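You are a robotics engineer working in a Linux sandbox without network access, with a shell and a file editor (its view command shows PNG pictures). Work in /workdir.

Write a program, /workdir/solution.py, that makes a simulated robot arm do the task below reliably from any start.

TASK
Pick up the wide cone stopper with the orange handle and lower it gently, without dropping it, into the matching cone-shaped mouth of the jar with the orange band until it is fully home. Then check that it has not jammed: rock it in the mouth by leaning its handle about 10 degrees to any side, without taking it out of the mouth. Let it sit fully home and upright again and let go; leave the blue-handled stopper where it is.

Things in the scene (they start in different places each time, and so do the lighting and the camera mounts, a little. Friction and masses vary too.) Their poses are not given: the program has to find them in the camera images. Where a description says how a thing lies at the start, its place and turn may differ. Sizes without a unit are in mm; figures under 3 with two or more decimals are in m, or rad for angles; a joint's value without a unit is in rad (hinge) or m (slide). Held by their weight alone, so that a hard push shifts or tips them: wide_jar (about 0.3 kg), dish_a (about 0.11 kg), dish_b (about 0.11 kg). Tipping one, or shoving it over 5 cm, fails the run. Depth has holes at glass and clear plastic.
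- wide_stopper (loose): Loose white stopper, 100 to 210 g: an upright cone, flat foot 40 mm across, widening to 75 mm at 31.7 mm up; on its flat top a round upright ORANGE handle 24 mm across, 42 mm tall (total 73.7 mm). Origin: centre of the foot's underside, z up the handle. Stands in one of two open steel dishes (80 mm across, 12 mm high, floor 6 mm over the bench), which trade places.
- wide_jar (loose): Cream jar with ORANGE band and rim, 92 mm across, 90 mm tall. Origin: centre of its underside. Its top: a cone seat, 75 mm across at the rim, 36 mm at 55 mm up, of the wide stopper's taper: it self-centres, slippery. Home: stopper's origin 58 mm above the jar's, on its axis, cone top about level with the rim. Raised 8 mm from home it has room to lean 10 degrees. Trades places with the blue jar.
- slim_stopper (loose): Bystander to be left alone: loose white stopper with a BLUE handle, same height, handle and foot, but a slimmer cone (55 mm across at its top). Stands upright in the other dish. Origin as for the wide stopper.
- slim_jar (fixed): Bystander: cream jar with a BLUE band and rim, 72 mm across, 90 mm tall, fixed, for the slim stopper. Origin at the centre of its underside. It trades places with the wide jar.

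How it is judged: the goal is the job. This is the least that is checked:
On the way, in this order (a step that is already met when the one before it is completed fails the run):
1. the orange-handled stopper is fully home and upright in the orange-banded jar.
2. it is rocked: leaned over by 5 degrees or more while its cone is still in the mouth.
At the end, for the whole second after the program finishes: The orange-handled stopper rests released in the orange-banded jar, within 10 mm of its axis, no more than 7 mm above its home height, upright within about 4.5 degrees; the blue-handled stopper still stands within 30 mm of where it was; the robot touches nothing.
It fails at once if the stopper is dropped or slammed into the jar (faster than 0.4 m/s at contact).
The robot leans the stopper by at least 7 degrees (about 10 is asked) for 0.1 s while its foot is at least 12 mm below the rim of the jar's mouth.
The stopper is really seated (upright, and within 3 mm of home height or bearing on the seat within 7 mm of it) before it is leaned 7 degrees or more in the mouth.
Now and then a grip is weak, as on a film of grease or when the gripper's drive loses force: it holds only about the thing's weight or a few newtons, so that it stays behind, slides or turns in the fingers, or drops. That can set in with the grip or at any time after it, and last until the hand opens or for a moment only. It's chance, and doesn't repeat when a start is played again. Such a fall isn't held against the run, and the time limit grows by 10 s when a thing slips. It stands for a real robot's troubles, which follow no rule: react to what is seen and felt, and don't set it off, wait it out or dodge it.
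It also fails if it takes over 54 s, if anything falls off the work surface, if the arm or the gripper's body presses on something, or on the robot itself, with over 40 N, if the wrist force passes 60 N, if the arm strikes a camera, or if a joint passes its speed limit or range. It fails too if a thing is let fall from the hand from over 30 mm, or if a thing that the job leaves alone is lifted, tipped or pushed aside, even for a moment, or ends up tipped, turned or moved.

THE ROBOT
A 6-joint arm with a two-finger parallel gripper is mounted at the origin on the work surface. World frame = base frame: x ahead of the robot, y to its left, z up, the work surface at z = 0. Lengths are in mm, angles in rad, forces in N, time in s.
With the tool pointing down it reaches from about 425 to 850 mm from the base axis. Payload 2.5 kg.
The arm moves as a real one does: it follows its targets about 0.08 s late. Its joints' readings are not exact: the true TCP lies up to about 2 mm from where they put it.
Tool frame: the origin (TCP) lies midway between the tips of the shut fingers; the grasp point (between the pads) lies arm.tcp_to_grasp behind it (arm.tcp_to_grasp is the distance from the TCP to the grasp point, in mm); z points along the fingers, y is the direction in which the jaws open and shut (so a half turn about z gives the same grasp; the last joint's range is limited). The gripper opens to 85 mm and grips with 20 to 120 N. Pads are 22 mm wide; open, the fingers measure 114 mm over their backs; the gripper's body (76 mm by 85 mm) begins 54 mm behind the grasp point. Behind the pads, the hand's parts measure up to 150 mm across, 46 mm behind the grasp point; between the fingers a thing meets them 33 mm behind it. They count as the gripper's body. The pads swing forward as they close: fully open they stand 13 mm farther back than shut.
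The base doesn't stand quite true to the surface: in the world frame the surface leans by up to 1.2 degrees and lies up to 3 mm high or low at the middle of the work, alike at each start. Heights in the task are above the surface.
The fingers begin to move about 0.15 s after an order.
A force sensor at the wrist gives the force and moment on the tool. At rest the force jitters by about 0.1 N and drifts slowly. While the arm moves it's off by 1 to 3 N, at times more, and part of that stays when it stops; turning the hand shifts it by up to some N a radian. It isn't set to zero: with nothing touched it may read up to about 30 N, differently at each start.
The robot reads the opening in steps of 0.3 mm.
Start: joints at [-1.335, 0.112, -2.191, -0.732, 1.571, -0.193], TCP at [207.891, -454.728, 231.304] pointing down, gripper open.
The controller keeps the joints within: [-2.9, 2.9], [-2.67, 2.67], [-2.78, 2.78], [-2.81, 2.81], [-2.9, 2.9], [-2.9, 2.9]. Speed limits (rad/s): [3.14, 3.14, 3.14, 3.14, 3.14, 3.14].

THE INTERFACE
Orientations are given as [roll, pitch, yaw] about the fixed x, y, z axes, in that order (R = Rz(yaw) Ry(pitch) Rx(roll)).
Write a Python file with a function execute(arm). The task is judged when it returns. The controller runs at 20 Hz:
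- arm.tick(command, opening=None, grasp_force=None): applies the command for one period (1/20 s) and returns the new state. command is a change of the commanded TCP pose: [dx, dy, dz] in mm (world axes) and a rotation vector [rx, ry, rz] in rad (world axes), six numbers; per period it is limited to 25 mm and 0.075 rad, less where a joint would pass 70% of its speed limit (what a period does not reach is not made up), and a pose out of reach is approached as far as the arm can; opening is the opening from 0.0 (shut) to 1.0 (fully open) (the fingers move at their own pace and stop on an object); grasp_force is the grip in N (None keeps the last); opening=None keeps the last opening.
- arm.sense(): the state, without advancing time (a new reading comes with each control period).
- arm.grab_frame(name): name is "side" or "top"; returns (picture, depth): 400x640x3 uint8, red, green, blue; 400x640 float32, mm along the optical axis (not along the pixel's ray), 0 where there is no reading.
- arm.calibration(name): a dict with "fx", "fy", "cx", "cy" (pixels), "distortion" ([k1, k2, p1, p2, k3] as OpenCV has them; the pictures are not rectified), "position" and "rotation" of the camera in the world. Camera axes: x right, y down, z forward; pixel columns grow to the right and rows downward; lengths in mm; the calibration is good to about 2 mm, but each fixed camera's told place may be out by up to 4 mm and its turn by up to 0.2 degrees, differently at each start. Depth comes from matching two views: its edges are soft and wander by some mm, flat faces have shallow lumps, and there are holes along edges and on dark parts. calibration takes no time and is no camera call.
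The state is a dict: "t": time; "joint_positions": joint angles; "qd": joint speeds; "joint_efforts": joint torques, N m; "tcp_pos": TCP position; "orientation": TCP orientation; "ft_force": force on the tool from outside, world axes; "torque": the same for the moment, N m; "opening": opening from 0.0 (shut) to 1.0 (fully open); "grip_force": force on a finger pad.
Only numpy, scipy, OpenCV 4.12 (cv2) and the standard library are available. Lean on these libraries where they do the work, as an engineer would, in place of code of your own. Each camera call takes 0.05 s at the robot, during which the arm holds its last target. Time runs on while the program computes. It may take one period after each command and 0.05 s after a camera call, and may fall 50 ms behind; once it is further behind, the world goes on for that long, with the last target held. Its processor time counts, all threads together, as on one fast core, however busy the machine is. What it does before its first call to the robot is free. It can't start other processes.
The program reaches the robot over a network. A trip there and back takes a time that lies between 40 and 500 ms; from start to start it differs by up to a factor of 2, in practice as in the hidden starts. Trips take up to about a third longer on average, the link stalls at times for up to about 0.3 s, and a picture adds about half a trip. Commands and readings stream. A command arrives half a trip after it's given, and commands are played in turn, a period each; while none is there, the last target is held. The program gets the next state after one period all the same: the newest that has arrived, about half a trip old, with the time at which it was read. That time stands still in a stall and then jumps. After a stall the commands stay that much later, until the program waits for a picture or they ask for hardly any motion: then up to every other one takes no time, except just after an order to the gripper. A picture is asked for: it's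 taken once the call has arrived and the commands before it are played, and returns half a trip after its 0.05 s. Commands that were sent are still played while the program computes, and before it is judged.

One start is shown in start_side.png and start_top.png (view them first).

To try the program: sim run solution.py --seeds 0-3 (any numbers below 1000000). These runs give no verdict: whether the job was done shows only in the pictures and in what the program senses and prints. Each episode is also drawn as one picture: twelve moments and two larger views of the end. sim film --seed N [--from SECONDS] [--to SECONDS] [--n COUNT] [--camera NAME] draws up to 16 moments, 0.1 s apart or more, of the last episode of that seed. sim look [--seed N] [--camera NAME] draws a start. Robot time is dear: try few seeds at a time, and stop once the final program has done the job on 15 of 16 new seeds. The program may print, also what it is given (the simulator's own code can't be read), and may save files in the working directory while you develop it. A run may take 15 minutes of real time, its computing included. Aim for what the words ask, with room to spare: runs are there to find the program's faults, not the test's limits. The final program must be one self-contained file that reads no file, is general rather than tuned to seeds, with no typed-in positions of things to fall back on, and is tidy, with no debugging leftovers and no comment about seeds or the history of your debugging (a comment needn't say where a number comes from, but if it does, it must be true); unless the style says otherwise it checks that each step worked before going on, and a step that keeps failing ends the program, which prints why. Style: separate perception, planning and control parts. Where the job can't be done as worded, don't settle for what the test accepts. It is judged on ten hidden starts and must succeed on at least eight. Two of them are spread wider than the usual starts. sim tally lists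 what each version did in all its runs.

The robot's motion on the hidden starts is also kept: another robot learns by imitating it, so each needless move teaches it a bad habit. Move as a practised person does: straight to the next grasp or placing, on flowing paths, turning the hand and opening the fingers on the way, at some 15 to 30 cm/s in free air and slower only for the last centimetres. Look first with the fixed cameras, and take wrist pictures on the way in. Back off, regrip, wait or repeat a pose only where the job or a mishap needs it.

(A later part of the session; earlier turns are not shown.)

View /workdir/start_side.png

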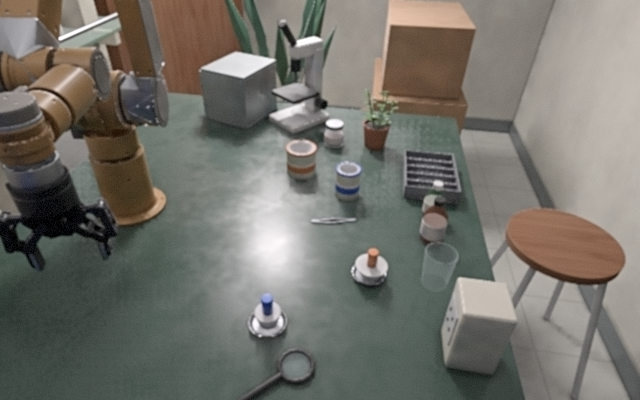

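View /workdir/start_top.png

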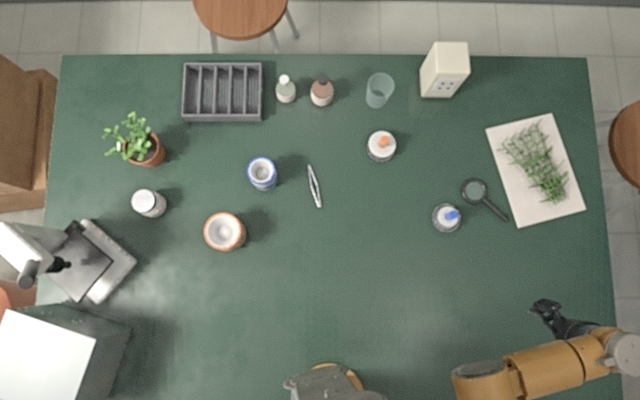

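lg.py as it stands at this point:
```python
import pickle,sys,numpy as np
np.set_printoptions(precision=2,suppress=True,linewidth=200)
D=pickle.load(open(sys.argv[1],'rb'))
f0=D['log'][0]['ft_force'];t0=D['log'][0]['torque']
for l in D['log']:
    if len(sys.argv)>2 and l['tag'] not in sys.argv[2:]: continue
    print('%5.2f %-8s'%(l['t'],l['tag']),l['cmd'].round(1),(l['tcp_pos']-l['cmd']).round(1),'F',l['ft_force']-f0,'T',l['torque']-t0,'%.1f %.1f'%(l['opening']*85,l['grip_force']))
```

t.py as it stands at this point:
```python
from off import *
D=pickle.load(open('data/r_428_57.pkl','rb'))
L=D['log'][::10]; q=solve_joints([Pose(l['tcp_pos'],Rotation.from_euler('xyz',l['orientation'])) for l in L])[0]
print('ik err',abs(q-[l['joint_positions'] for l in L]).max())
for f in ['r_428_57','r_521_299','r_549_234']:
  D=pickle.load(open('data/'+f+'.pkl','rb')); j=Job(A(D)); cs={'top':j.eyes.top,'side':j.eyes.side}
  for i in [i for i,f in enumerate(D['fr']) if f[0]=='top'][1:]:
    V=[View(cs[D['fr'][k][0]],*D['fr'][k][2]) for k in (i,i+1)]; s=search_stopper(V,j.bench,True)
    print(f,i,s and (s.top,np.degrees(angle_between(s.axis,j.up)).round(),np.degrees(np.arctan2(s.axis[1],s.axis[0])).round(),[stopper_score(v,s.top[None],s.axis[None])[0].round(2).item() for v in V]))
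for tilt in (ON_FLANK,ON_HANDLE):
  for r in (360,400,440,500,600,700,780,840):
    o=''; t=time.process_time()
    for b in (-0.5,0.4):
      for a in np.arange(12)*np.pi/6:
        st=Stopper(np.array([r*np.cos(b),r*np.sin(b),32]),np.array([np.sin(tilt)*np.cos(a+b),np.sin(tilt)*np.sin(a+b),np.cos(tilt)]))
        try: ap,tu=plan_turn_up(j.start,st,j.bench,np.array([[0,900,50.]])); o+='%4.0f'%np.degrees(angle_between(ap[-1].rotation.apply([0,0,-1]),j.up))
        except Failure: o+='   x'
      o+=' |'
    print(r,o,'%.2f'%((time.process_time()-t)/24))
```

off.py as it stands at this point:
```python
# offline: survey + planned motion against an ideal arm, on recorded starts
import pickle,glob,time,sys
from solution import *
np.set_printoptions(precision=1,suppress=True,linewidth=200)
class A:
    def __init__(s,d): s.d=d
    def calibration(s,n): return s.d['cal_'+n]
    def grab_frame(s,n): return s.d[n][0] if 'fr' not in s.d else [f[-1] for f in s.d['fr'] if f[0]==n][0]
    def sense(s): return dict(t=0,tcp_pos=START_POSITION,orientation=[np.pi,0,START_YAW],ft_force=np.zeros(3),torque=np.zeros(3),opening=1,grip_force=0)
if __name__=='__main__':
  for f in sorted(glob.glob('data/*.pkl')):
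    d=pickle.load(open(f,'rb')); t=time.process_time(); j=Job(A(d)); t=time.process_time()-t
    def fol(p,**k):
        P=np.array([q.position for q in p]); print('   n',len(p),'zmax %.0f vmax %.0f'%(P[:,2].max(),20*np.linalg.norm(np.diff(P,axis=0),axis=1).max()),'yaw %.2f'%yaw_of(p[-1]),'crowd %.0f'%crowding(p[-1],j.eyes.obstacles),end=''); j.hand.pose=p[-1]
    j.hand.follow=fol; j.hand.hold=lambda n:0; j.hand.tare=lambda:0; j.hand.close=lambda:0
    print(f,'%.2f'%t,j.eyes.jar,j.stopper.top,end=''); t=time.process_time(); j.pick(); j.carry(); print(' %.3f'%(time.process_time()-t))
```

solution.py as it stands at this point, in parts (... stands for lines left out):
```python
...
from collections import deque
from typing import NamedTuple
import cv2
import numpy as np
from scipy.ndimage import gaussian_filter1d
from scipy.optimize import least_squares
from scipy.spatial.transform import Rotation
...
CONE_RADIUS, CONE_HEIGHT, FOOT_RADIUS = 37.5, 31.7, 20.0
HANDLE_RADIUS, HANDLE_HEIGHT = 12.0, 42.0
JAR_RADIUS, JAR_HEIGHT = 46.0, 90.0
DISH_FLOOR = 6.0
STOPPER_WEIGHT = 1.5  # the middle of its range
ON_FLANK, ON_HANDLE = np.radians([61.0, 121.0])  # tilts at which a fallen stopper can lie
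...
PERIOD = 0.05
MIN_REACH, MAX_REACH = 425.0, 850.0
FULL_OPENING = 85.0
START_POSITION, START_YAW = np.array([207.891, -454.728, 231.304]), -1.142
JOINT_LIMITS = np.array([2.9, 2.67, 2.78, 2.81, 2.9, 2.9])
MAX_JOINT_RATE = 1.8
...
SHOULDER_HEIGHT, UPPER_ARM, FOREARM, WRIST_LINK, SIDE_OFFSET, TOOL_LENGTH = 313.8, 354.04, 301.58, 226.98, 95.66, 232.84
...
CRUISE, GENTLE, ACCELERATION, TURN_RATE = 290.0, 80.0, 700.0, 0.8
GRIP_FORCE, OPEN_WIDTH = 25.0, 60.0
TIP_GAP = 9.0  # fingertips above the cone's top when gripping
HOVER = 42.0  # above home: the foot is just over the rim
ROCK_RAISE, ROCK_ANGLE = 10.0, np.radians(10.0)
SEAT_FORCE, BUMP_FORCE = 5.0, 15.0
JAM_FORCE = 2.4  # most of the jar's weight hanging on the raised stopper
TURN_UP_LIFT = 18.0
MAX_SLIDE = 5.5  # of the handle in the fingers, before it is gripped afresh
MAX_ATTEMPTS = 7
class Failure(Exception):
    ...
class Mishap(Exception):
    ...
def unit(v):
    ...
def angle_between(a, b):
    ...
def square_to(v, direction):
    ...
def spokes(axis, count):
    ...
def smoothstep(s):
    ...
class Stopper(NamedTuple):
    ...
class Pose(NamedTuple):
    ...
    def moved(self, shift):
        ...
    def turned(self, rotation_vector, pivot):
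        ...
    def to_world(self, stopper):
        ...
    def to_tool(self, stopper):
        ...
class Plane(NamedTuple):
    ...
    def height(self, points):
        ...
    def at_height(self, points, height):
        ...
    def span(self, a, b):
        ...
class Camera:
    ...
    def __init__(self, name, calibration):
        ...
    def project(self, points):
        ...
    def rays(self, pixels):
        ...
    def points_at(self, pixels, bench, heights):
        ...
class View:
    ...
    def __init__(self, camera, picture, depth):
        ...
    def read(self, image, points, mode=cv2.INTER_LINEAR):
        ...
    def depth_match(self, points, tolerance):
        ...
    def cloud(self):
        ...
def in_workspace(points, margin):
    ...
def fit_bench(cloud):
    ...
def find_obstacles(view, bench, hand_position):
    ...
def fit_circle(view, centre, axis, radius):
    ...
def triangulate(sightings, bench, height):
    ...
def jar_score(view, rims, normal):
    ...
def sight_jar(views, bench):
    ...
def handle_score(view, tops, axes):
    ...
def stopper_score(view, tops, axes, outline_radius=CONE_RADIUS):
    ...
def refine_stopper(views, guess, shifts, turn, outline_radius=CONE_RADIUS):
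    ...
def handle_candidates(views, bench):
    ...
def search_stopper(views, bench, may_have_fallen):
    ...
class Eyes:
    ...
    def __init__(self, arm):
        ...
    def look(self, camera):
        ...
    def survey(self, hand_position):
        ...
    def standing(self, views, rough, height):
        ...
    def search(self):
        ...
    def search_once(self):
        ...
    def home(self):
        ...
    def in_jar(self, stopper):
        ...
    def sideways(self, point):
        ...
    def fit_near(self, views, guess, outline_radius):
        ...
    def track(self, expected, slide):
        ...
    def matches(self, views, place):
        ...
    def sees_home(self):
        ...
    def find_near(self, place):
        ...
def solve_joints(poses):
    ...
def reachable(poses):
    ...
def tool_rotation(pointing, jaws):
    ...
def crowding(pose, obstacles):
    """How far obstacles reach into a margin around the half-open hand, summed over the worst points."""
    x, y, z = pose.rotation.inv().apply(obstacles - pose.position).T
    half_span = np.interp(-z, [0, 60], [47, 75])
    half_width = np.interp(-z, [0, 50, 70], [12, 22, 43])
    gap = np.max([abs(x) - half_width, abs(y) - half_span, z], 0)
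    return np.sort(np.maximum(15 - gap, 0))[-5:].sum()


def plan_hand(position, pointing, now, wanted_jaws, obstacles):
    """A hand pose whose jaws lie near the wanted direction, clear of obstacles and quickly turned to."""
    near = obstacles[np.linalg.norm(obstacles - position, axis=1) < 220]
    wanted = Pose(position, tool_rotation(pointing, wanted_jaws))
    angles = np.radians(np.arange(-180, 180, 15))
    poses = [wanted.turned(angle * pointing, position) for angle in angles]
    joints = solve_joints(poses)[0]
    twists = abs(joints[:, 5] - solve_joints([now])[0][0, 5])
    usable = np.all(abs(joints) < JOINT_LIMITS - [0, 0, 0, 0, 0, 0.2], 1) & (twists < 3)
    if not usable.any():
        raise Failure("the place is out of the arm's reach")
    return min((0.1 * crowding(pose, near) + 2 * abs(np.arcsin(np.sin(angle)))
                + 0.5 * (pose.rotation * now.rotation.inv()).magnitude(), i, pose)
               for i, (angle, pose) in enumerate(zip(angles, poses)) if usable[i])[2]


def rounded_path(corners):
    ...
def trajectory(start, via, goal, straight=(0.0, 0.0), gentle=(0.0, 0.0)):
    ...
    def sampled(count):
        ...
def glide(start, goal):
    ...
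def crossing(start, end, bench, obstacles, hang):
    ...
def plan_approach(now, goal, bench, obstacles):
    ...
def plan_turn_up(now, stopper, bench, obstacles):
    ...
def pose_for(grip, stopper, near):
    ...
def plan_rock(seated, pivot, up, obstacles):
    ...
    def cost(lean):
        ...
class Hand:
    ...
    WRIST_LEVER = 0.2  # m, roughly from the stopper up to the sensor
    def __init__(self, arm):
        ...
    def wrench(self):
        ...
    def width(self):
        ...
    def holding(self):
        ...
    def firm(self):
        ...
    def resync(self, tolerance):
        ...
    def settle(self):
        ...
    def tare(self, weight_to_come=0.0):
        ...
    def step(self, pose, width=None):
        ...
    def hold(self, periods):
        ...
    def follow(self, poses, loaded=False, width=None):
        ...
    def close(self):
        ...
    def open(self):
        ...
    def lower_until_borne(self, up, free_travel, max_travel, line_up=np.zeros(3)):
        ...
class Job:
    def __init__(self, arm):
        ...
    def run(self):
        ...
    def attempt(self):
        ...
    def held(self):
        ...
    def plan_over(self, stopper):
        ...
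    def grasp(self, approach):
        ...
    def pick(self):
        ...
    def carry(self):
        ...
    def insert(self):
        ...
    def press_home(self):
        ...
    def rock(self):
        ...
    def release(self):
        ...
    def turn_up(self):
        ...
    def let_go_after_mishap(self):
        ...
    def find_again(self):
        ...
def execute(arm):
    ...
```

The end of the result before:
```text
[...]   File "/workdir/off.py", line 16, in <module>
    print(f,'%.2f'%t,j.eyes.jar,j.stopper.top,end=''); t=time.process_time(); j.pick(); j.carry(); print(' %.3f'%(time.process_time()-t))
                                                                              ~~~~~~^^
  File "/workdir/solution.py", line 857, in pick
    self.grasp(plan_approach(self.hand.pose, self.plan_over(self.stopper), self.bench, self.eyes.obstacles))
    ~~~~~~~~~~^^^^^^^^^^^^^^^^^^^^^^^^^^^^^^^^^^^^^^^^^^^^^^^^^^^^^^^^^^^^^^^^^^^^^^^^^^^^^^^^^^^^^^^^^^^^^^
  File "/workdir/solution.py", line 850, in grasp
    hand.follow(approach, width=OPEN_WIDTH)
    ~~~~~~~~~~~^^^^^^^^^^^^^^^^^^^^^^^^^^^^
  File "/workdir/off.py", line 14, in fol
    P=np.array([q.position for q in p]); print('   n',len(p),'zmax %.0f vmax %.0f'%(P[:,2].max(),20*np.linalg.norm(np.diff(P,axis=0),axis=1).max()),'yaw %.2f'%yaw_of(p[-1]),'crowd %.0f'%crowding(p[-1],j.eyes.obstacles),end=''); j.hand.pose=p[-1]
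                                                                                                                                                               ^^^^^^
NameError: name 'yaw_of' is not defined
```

```bash
cd /workdir; sed -i "s/yaw_of(p\[-1\])/p[-1].rotation.as_euler('xyz')[2]/; s/j.hand.tare=lambda:0/j.hand.tare=lambda w=0:0/; s/,'crowd/,reachable(p),'crowd/" off.py; OMP_NUM_THREADS=1 python3 off.py
cat > t.py <<'E'
from off import *
np.set_printoptions(precision=2)
j=Job(A(pickle.load(open('data/r_428_57.pkl','rb'))))
for r in (410,440,500):
  b=.3; ax=np.array([-np.cos(b)*np.sin(ON_HANDLE),-np.sin(b)*np.sin(ON_HANDLE),np.cos(ON_HANDLE)]); top=np.array([r*np.cos(b),r*np.sin(b),32])
  h=unit(np.cross(ax,j.up)); pt=Rotation.from_rotvec(-.35*h).apply(-j.up)
  for jw in (h,-h):
    g=Pose(top+27*ax+6*pt,tool_rotation(pt,jw)); q,w=solve_joints(plan_approach(j.start,g,j.bench,np.array([[0,900,50.]]))); print(r,q[-1],w[-1].round(),abs(q).max(0),abs(q).argmax(0),len(q))
E
python3 t.py
```

```text
data/e_496_272.pkl 0.19 [565.6 110.1  93.4] [ 496.4 -272.4   34. ]   n 41 zmax 231 vmax 283 yaw -1.49 True crowd 0   n 44 zmax 163 vmax 288 yaw -1.49 True crowd 0 0.022
data/e_514_85.pkl 0.18 [672.7 214.9  95. ] [514.1 -85.5  35.8]   n 50 zmax 231 vmax 286 yaw -1.57 True crowd 0   n 41 zmax 164 vmax 285 yaw -1.57 True crowd 0 0.019
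data/p0.pkl 0.19 [476.1  64.   88.1] [ 534.9 -209.3   34. ]   n 45 zmax 231 vmax 287 yaw -1.38 True crowd 0   n 37 zmax 160 vmax 284 yaw -1.38 True crowd 0 0.021
data/p1.pkl 0.17 [708.1 141.6  93.7] [ 489.5 -154.5   33.3]   n 45 zmax 231 vmax 288 yaw -1.62 True crowd 0   n 43 zmax 163 vmax 285 yaw -1.62 True crowd 0 0.022
data/p2.pkl 0.18 [534.2 374.3  97.9] [ 444.1 -329.7   34.2]   n 36 zmax 231 vmax 284 yaw -1.47 True crowd 1   n 66 zmax 168 vmax 290 yaw -1.47 True crowd 0 0.022
data/p3.pkl 0.16 [552.2 118.7  89.4] [ 533.6 -224.1   33.9]   n 44 zmax 231 vmax 289 yaw -1.48 True crowd 0   n 41 zmax 160 vmax 286 yaw -1.48 True crowd 0 0.022
data/r_408_162.pkl 0.18 [588.7  81.4  92. ] [ 408.8 -162.5   34.5]   n 42 zmax 231 vmax 286 yaw -1.50 True crowd 0   n 38 zmax 162 vmax 288 yaw -1.50 True crowd 0 0.023
data/r_424_246.pkl 0.16 [405.4 114.4  95.7] [ 424.1 -246.3   39.2]   n 38 zmax 231 vmax 285 yaw -1.32 True crowd 0   n 42 zmax 167 vmax 289 yaw -1.32 True crowd 0 0.020
data/r_428_57.pkl 0.17 [553.9 169.1  93.7] [428.8 -57.4  34.6]   n 48 zmax 231 vmax 289 yaw -1.48 True crowd 0   n 35 zmax 162 vmax 287 yaw -1.48 True crowd 0 0.021
data/r_441_143.pkl 0.17 [549.  162.   90.7] [ 441.6 -143.4   33.1]   n 44 zmax 231 vmax 286 yaw -1.47 True crowd 0   n 40 zmax 161 vmax 285 yaw -1.47 True crowd 0 0.021
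data/r_478_29.pkl 0.16 [594.3 175.9  91.6] [478.2 -29.4  33. ]   n 52 zmax 231 vmax 286 yaw -1.52 True crowd 0   n 34 zmax 159 vmax 282 yaw -1.52 True crowd 0 0.021
data/r_521_299.pkl 0.16 [660.3 103.5  93. ] [ 521.  -299.5   32.7]   n 41 zmax 231 vmax 287 yaw -1.57 True crowd 0   n 47 zmax 163 vmax 286 yaw -1.57 True crowd 0 0.019
data/r_549_234.pkl 0.18 [678.3  97.5  88.7] [ 549.8 -234.2   30.9]   n 45 zmax 231 vmax 287 yaw -1.60 True crowd 0   n 42 zmax 158 vmax 285 yaw -1.60 True crowd 0 0.021
data/r_559_265.pkl 0.17 [558.9 121.5  92.6] [ 560.  -266.1   32.3]   n 44 zmax 231 vmax 289 yaw -1.45 True crowd 0   n 44 zmax 160 vmax 287 yaw -1.45 True crowd 0 0.021
data/r_559_338.pkl 0.17 [692.8  57.4  92.8] [ 559.6 -338.3   33.1]   n 43 zmax 231 vmax 283 yaw -1.63 True crowd 0   n 46 zmax 162 vmax 287 yaw -1.63 True crowd 0 0.019
data/r_594_161.pkl 0.17 [496.9  85.3  90.6] [ 594.2 -161.3   37.7]   n 50 zmax 231 vmax 288 yaw -1.41 True crowd 0   n 36 zmax 164 vmax 285 yaw -1.94 True crowd 0 0.021
data/r_597_218.pkl 0.17 [624.3 310.   96.3] [ 597.8 -218.5   37.3]   n 48 zmax 231 vmax 288 yaw -1.53 True crowd 0   n 54 zmax 167 vmax 287 yaw -1.53 True crowd 0 0.020
data/r_611_82.pkl 0.18 [571.9 302.1  94.5] [611.8 -82.5  38.7]   n 54 zmax 231 vmax 290 yaw -1.50 True crowd 0   n 44 zmax 165 vmax 286 yaw -1.50 True crowd 0 0.021
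data/r_613_121.pkl 0.16 [709.4  70.4  92.2] [ 613.8 -120.7   34.7]   n 53 zmax 231 vmax 286 yaw -1.61 True crowd 0   n 32 zmax 160 vmax 285 yaw -1.61 True crowd 0 0.018
data/r_627_208.pkl 0.16 [410.2  96.1  91.6] [ 627.7 -208.3   37.5]   n 50 zmax 231 vmax 289 yaw -1.33 True crowd 0   n 43 zmax 162 vmax 288 yaw -1.33 True crowd 0 0.019
data/r_680_127.pkl 0.18 [454.3 118.6  87. ] [ 680.6 -127.6   33.7]   n 56 zmax 231 vmax 288 yaw -1.35 True crowd 0   n 40 zmax 157 vmax 288 yaw -1.35 True crowd 0 0.021
410 [-0.03  1.68 -2.61 -3.07  1.7   2.83] 153.0 [1.33  nan  nan  nan 1.84 2.83] [  0 113 113 113 107 189] 190
410 [-0.03  1.68 -2.61 -3.07  1.7  -0.31] 153.0 [1.33  nan  nan  nan 1.76 0.48] [  0 101 101 101 103 101] 174
440 [ 0.    1.53 -2.56 -2.87  1.69  2.86] 152.0 [1.33 1.53 2.96 2.98 1.83 2.86] [ 0 93 59 76 52 93] 94
440 [ 0.    1.53 -2.56 -2.87  1.69 -0.28] 152.0 [1.33 1.53 2.95 2.98 1.75 0.42] [ 0 63 39 51 37 37] 64
500 [ 0.05  1.33 -2.42 -2.54  1.67  2.9 ] 151.0 [1.33 1.33 2.77 2.55 1.82 2.9 ] [ 0 66 42 58 36 66] 67
500 [ 0.05  1.33 -2.42 -2.54  1.67 -0.24] 151.0 [1.33 1.33 2.77 2.55 1.73 0.35] [ 0 66 40 58 39 40] 67
```

```bash
cd /workdir; python3 - <<'E'
s=open('solution.py').read()
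def rep(a,b):
    global s
    assert s.count(a)==1,(s.count(a),a); s=s.replace(a,b)
rep('''    gap = np.max([abs(x) - half_width, abs(y) - half_span, z], 0)
    return np.sort(np.maximum(15 - gap, 0))[-5:].sum()''','''    gap = np.max([abs(x) - half_width, abs(y) - half_span, z + 10], 0)
    return (np.sort(np.maximum(15 - gap, 0))[-5:] ** 2).sum() / 15''')
rep('''    near = obstacles[np.linalg.norm(obstacles - position, axis=1) < 220]
''','''    span = np.linalg.norm((obstacles - position)[:, :2], axis=1)
    near = obstacles[(span > JAR_RADIUS + 8) & (span < 200)]
''')
open('solution.py','w').write(s)
E
OMP_NUM_THREADS=1 python3 off.py | awk '{print $1,$(NF-13),$(NF-12),$(NF-11),$(NF-4),$(NF-1)}' | tr '\n' ';'
sed -i "s/if len(a\[0\])==2: print/if len(a[0])==2 and r[1]>.6 and 0: print/" harness.txt
(cat solution.py harness.txt; sed s/@MODE@/drop/ inj.txt) > dev_drop.py; sim run dev_drop.py --seeds 21-24 | grep -v None
```

```text
data/e_496_272.pkl crowd 0 n -1.49 0;data/e_514_85.pkl crowd 0 n -1.57 0;data/p0.pkl crowd 0 n -1.38 0;data/p1.pkl crowd 0 n -1.62 0;data/p2.pkl crowd 0 n -1.47 0;data/p3.pkl crowd 0 n -1.48 0;data/r_408_162.pkl crowd 0 n -1.50 0;data/r_424_246.pkl crowd 0 n -1.32 0;data/r_428_57.pkl crowd 0 n -1.48 0;data/r_441_143.pkl crowd 0 n -1.47 0;data/r_478_29.pkl crowd 0 n -1.52 0;data/r_521_299.pkl crowd 0 n -1.57 0;data/r_549_234.pkl crowd 0 n -1.60 0;data/r_559_265.pkl crowd 0 n -1.45 0;data/r_559_338.pkl crowd 0 n -1.63 0;data/r_594_161.pkl crowd 0 n -1.41 0;data/r_597_218.pkl crowd 0 n -1.53 0;data/r_611_82.pkl crowd 0 n -1.50 0;data/r_613_121.pkl crowd 0 n -1.61 0;data/r_627_208.pkl crowd 0 n -1.33 0;data/r_680_127.pkl crowd 0 n -1.35 0;seed 21: ran (31.52 s, 0.33 s of it while the program computed)
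  peaks (forces smoothed over 0.04 s; joint_speed as a share of its limit): {'wrist_N': 9.17, 'joint_speed': 0.64}
  printed:
     jar [596.1 103.5  91.9] stopper [ 528.  -168.1   35.4]
    4.6 s: the stopper slipped out of the fingers
     4.8 let_go_after_mishap tcp-jar z 72.1 
     7.6 find_again tcp-jar z 152.6 Stopper(top=array([531.6, -43.7,  31. ]), axis=array([-0.8, -0.2,  0.5]))
     17.1 release tcp-jar z 10.6 
     17.1 turn_up tcp-jar z 10.6 
      near find_again 37.5 0.81 ('h 0.89', array([2.4, 0.3, 3.3]), array([-0.3, -2.8]))
     17.1 find_again tcp-jar z 10.6 Stopper(top=array([533.9, -38.9,  25.7]), axis=array([-0., -0.,  1.]))
      near insert 37.5 0.69 ('h 0.90', array([ 2.3,  0.2, -1.2]), array([-1.7, -1.9]))
    24.4 s: the stopper has slipped in the fingers
     24.7 let_go_after_mishap tcp-jar z 2.3 
      near find_again 46.0 0.67 ('h 0.83', array([-0.7,  0. , -3.4]), array([ 1.9, -3.4]))
     24.7 find_again tcp-jar z 2.3 Stopper(top=array([596.2, 103.1,  92.9]), axis=array([-0., -0.,  1.]))
      near rock 37.5 0.67 ('h 0.87', array([ 1.6,  0.1, -0.4]), array([ 9.5, -1.1]))
     29.1 rock tcp-jar z 7.3 
     30.1 release tcp-jar z 67.3 
      near release 46.0 0.72 ('h 0.79', array([ 2.3,  0.2, -2. ]), array([ 1.8, -3.1]))
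    Done: the stopper was seated, rocked and left at home.
    /workdir/data/r_528_168.pkl
seed 22: ran (30.63 s, 0.41 s of it while the program computed)
  peaks (forces smoothed over 0.04 s; joint_speed as a share of its limit): {'wrist_N': 6.01, 'joint_speed': 0.33}
  printed:
     jar [545.   85.1  95.1] stopper [ 431.7 -356.6   35.4]
    4.0 s: the stopper slipped out of the fingers
     4.2 let_go_after_mishap tcp-jar z 71.1 
     6.3 find_again tcp-jar z 147.7 Stopper(top=array([ 570.1, -192.6,   32.5]), axis=array([ 0.9,  0.1, -0.4]))
     15.1 release tcp-jar z 0.3 
     15.1 turn_up tcp-jar z 0.3 
     17.3 find_again tcp-jar z 147.7 Stopper(top=array([ 507.2, -199.6,   32.5]), axis=array([-0., -0.,  1.]))
      near insert 37.5 0.67 ('h 0.72', array([-0.8, -0.1, -0.2]), array([-0.1,  3.4]))
     24.8 insert tcp-jar z 6.5 
      near rock 37.5 0.59 ('h 0.65', array([-3.5, -0.4, -1.1]), array([11.9,  3.8]))
     28.2 rock tcp-jar z 3.8 
     29.2 release tcp-jar z 63.8 
      near release 46.0 0.66 ('h 0.62', array([-1.1, -0.1, -0.4]), array([1.2, 2.6]))
    Done: the stopper was seated, rocked and left at home.
    /workdir/data/r_431_356.pkl
seed 23: ran (33.32 s, 0.51 s of it while the program computed)
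  peaks (forces smoothed over 0.04 s; joint_speed as a share of its limit): {'wrist_N': 11.94, 'joint_speed': 0.32}
  printed:
     jar [449.7 257.2  92.1] stopper [ 608.8 -222.4   34.8]
    4.7 s: the stopper slipped out of the fingers
     5.0 let_go_after_mishap tcp-jar z 70.1 
     7.5 find_again tcp-jar z 151.6 Stopper(top=array([552.3, -36.1,  33.7]), axis=array([-0.1,  0.8,  0.6]))
     17.2 release tcp-jar z 14.6 
     17.2 turn_up tcp-jar z 14.6 
      near find_again 37.5 0.83 ('h 0.80', array([0.9, 0.1, 2.7]), array([ -1.3, -15.8]))
     19.7 find_again tcp-jar z 151.6 Stopper(top=array([552.9, -40.2,  31.4]), axis=array([-0. , -0.1,  1. ]))
      near insert 37.5 0.68 ('h 0.77', array([-1.2, -0.2,  0.3]), array([-0.2,  0.6]))
     27.9 insert tcp-jar z 7.5 
      near rock 37.5 0.64 ('h 0.77', array([-2.7, -0.5,  1.9]), array([9.3, 1. ]))
     31.0 rock tcp-jar z 7.2 
     31.9 release tcp-jar z 67.2 
      near release 46.0 0.72 ('h 0.72', array([ 0.5,  0.1, -0.3]), array([0.2, 1.5]))
    Done: the stopper was seated, rocked and left at home.
    /workdir/data/r_608_222.pkl
seed 24: ran (32.64 s, 0.47 s of it while the program computed)
  peaks (forces smoothed over 0.04 s; joint_speed as a share of its limit): {'wrist_N': 7.99, 'joint_speed': 0.5}
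  printed:
     jar [544.9 130.1  86. ] stopper [ 647.9 -214.4   31.8]
    4.8 s: the stopper slipped out of the fingers
     5.1 let_go_after_mishap tcp-jar z 72.5 
     7.7 find_again tcp-jar z 155.8 Stopper(top=array([650.9, -25.5,  25.4]), axis=array([0.7, 0.5, 0.6]))
     16.8 release tcp-jar z 14.8 
     16.8 turn_up tcp-jar z 14.8 
      near find_again 37.5 0.73 ('h 0.74', array([-1.8, -0.1,  1.4]), array([ -2. , -12.1]))
     19.5 find_again tcp-jar z 155.7 Stopper(top=array([647.7, -26.1,  28.2]), axis=array([-0., -0.,  1.]))
      near insert 37.5 0.66 ('h 0.82', array([-1.7, -0.2, -0.7]), array([-0.4,  2.1]))
     27.3 insert tcp-jar z 7.8 
      near rock 37.5 0.56 ('h 0.73', array([-3.3, -0.4, -0.5]), array([10.4,  4.7]))
     30.3 rock tcp-jar z 7.8 
     31.2 release tcp-jar z 67.8 
      near release 46.0 0.69 ('h 0.70', array([ 0.6,  0.1, -0.4]), array([1.6, 1. ]))
    Done: the stopper was seated, rocked and left at home.
    /workdir/data/r_647_214.pkl
seed 21 drawn, picture: /workdir/pics/film_26_21.png
seed 22 drawn, picture: /workdir/pics/film_26_22.png
seed 23 drawn, picture: /workdir/pics/film_26_23.png
seed 24 drawn, picture: /workdir/pics/film_26_24.png
4 run
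```

```bash
cd /workdir; sim film --seed 22 --from 9.5 --to 16 --n 16;  python3 lg.py data/r_431_356.pkl turn_up release rock| awk '($1>9.5 && $1<15.2) || ($1>27&&$1<28.4)' | awk 'NR%3==0'; ls -t pics | head -1
```

```text
picture: /workdir/pics/part_2_22.png
 9.61 turn_up  [ 610.9 -190.7   84.7] [-1.4  1.5 18.5] F [ 0.53  0.9  -0.42] T [-0.5  -0.56  0.26] 60.0 0.0
 9.76 turn_up  [ 604.1 -190.7   52.2] [ 6.9  1.2 26.3] F [ 0.11 -1.29  1.72] T [-0.6  -0.54  0.29] 60.0 0.0
 9.91 turn_up  [ 598.5 -190.8   33.5] [ 2.9  3.1 11.2] F [-0.84  0.34 -1.08] T [-0.56 -0.55  0.27] 60.0 0.0
10.06 turn_up  [ 594.9 -190.9   22.2] [1.7 2.7 5.6] F [ 0.48 -0.1  -0.24] T [-0.56 -0.56  0.27] 60.0 0.0
10.21 turn_up  [ 592.5 -191.    15.4] [2.4 0.9 4.7] F [0.23 0.1  0.63] T [-0.56 -0.55  0.28] 60.0 0.0
10.36 turn_up  [ 592.5 -191.    15.4] [-1.   0.8 -1.5] F [-0.23 -0.38 -0.74] T [-0.56 -0.55  0.26] 60.0 0.0
10.51 turn_up  [ 592.5 -191.    15.4] [-0.4  0.4 -0.9] F [ 0.06 -0.01 -0.66] T [-0.56 -0.54  0.28] 55.3 0.0
10.66 turn_up  [ 592.5 -191.    15.4] [-0.1  0.1 -0.6] F [ 0.15 -0.05 -0.22] T [-0.57 -0.55  0.27] 33.1 0.0
10.81 turn_up  [ 592.5 -191.    15.4] [-0.2 -0.  -0.5] F [ 0.18 -0.34 -0.59] T [-0.57 -0.61  0.27] 22.2 25.1
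10.96 turn_up  [ 592.5 -191.    17.5] [-0.2  0.  -2.4] F [ 0.   -0.13 -1.36] T [-0.57 -0.61  0.27] 22.2 25.1
11.11 turn_up  [ 592.4 -191.1   22.5] [ 0.3 -0.  -4.5] F [ 0.29  0.43 -1.64] T [-0.55 -0.69  0.28] 22.2 25.1
11.26 turn_up  [ 592.6 -191.1   28.5] [ 0.3 -0.1 -4.8] F [ 0.71  0.22 -1.79] T [-0.55 -0.71  0.26] 22.2 25.1
11.41 turn_up  [ 593.2 -191.2   33.7] [-0.8  0.1 -4.4] F [ 0.24  0.22 -1.68] T [-0.54 -0.67  0.27] 22.2 25.1
11.56 turn_up  [ 594.2 -191.1   36.2] [-0.7 -0.2 -1.5] F [ 0.49 -0.56 -2.05] T [-0.56 -0.6   0.25] 22.2 25.1
11.71 turn_up  [ 595.2 -191.1   38.1] [-0.8 -0.2 -0.9] F [ 0.38 -0.42 -1.72] T [-0.57 -0.51  0.24] 22.2 25.1
11.86 turn_up  [ 596.2 -191.1   40.3] [-0.8 -0.3 -1.2] F [ 0.14 -0.6  -1.84] T [-0.55 -0.4   0.24] 22.2 25.1
12.01 turn_up  [ 596.9 -191.    42.6] [ 0.3 -0.8  0.7] F [-0.1  -0.13 -1.06] T [-0.55 -0.3   0.22] 22.2 25.1
12.16 turn_up  [ 597.5 -191.    44.9] [ 0.5 -1.   0.8] F [ 0.56  0.39 -1.85] T [-0.53 -0.15  0.21] 22.2 25.1
12.31 turn_up  [ 597.8 -191.    47. ] [ 0.8 -1.2  1.1] F [ 0.07 -0.5  -1.8 ] T [-0.52 -0.06  0.19] 22.2 25.1
12.46 turn_up  [ 598.  -191.    48.6] [ 1.  -1.4  1.4] F [-0.56 -0.44 -1.58] T [-0.52  0.04  0.18] 22.2 25.1
12.61 turn_up  [ 598.  -191.1   49.5] [ 1.  -1.5  1.8] F [-0.03 -0.23 -1.87] T [-0.49  0.1   0.18] 22.2 25.1
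12.76 turn_up  [ 598.  -191.1   49.7] [ 1.  -1.6  2.3] F [-0.25 -0.01 -1.68] T [-0.5   0.14  0.18] 22.2 25.1
12.91 turn_up  [ 598.  -191.1   49.7] [ 0.8 -0.8  1.6] F [-0.15  0.3  -1.72] T [-0.47  0.14  0.19] 22.2 25.1
13.06 turn_up  [ 598.1 -191.    47.5] [ 0.5 -0.6  3.3] F [-0.17  0.15 -1.83] T [-0.48  0.14  0.18] 22.2 25.1
13.21 turn_up  [ 598.1 -191.    42.8] [-0.3 -0.2  4.2] F [-0.24 -0.3  -1.42] T [-0.48  0.13  0.19] 22.2 25.1
13.36 turn_up  [ 598.2 -190.9   40.3] [-0.7  0.   1.3] F [-0.07  0.37 -1.75] T [-0.48  0.13  0.18] 22.2 25.0
13.51 turn_up  [ 598.2 -190.9   38.9] [-0.3 -0.3  0.9] F [ 0.18 -0.11 -1.74] T [-0.49  0.13  0.17] 22.2 25.0
13.66 turn_up  [ 598.2 -190.9   37.6] [-0.1 -0.4  1.2] F [-0.11 -0.03 -1.19] T [-0.47  0.12  0.19] 22.2 25.1
13.81 turn_up  [ 598.2 -190.9   36.2] [ 0.  -0.2  1.3] F [-0.13  0.54 -0.49] T [-0.49  0.07  0.19] 22.2 25.1
13.96 turn_up  [ 598.3 -190.8   35.1] [ 0.6 -0.2  2. ] F [-0.04  0.67  2.54] T [-0.34 -0.04  0.21] 22.2 25.4
14.11 turn_up  [ 598.4 -190.8   34.8] [ 1.2 -0.1  1.7] F [0.53 0.71 5.55] T [-0.26 -0.29  0.21] 22.2 25.8
14.26 release  [ 598.4 -190.8   34.8] [ 1.3 -0.1  1.6] F [0.58 0.86 5.95] T [-0.25 -0.34  0.21] 22.2 25.8
14.41 release  [ 598.4 -190.8   34.8] [-0.   0.  -0.2] F [-0.51 -0.1  -1.1 ] T [-0.47  0.15  0.19] 34.2 0.0
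14.56 release  [ 597.4 -190.9   38. ] [ 1.   0.1 -3.4] F [-0.24 -0.36 -0.29] T [-0.49  0.12  0.17] 56.3 0.0
14.71 release  [ 592.5 -191.4   54.8] [  3.6   1.8 -17.8] F [-0.25  0.04 -1.87] T [-0.49  0.13  0.18] 60.0 0.0
14.86 release  [ 585.2 -192.2   79.6] [  5.7   1.5 -23.2] F [-0.34 -0.37 -0.37] T [-0.48  0.11  0.18] 60.0 0.0
15.01 release  [ 581.7 -192.6   91.5] [ 3.5  0.4 -8.9] F [-0.18  0.95  0.44] T [-0.48  0.09  0.18] 60.0 0.0
27.07 rock     [545.3  84.9 107.6] [0.9 0.3 3.1] F [-0.07 -0.2  -1.68] T [ 0.13 -0.06  0.01] 22.9 27.1
27.22 rock     [545.3  84.9 105.8] [0.1 0.1 1.6] F [-0.26 -0.17 -1.66] T [ 0.13 -0.05 -0.01] 22.9 27.1
27.37 rock     [545.4  84.9 104.4] [ 0.1 -0.   1.3] F [-0.3  -0.15 -1.69] T [ 0.13 -0.05 -0.01] 22.9 27.1
27.52 rock     [545.4  84.9 103.1] [ 0.1 -0.   1.3] F [-1.46 -0.28 -0.02] T [0.12 0.22 0.01] 22.9 27.2
27.67 rock     [545.2  85.  101.7] [0.2 0.  1.3] F [-1.39  0.33  0.05] T [0.13 0.2  0.02] 22.9 27.2
27.82 rock     [544.9  85.  100.8] [ 0.9 -0.   1.5] F [-1.99  0.19  2.67] T [0.11 0.34 0.02] 22.9 27.7
27.97 rock     [544.8  85.  100. ] [ 0.9 -0.   1.4] F [-0.17 -0.13  2.68] T [ 0.13 -0.07  0.  ] 22.9 28.4
28.12 rock     [544.9  85.   99.3] [0.7 0.  1.4] F [0.85 0.1  2.99] T [ 0.15 -0.34 -0.01] 22.9 29.1
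28.27 release  [544.9  85.   99.1] [0.7 0.  0.7] F [2.13 0.19 3.31] T [ 0.18 -0.58 -0.02] 22.9 29.9
part_2_22.png
```

View /workdir/pics/part_2_22.png

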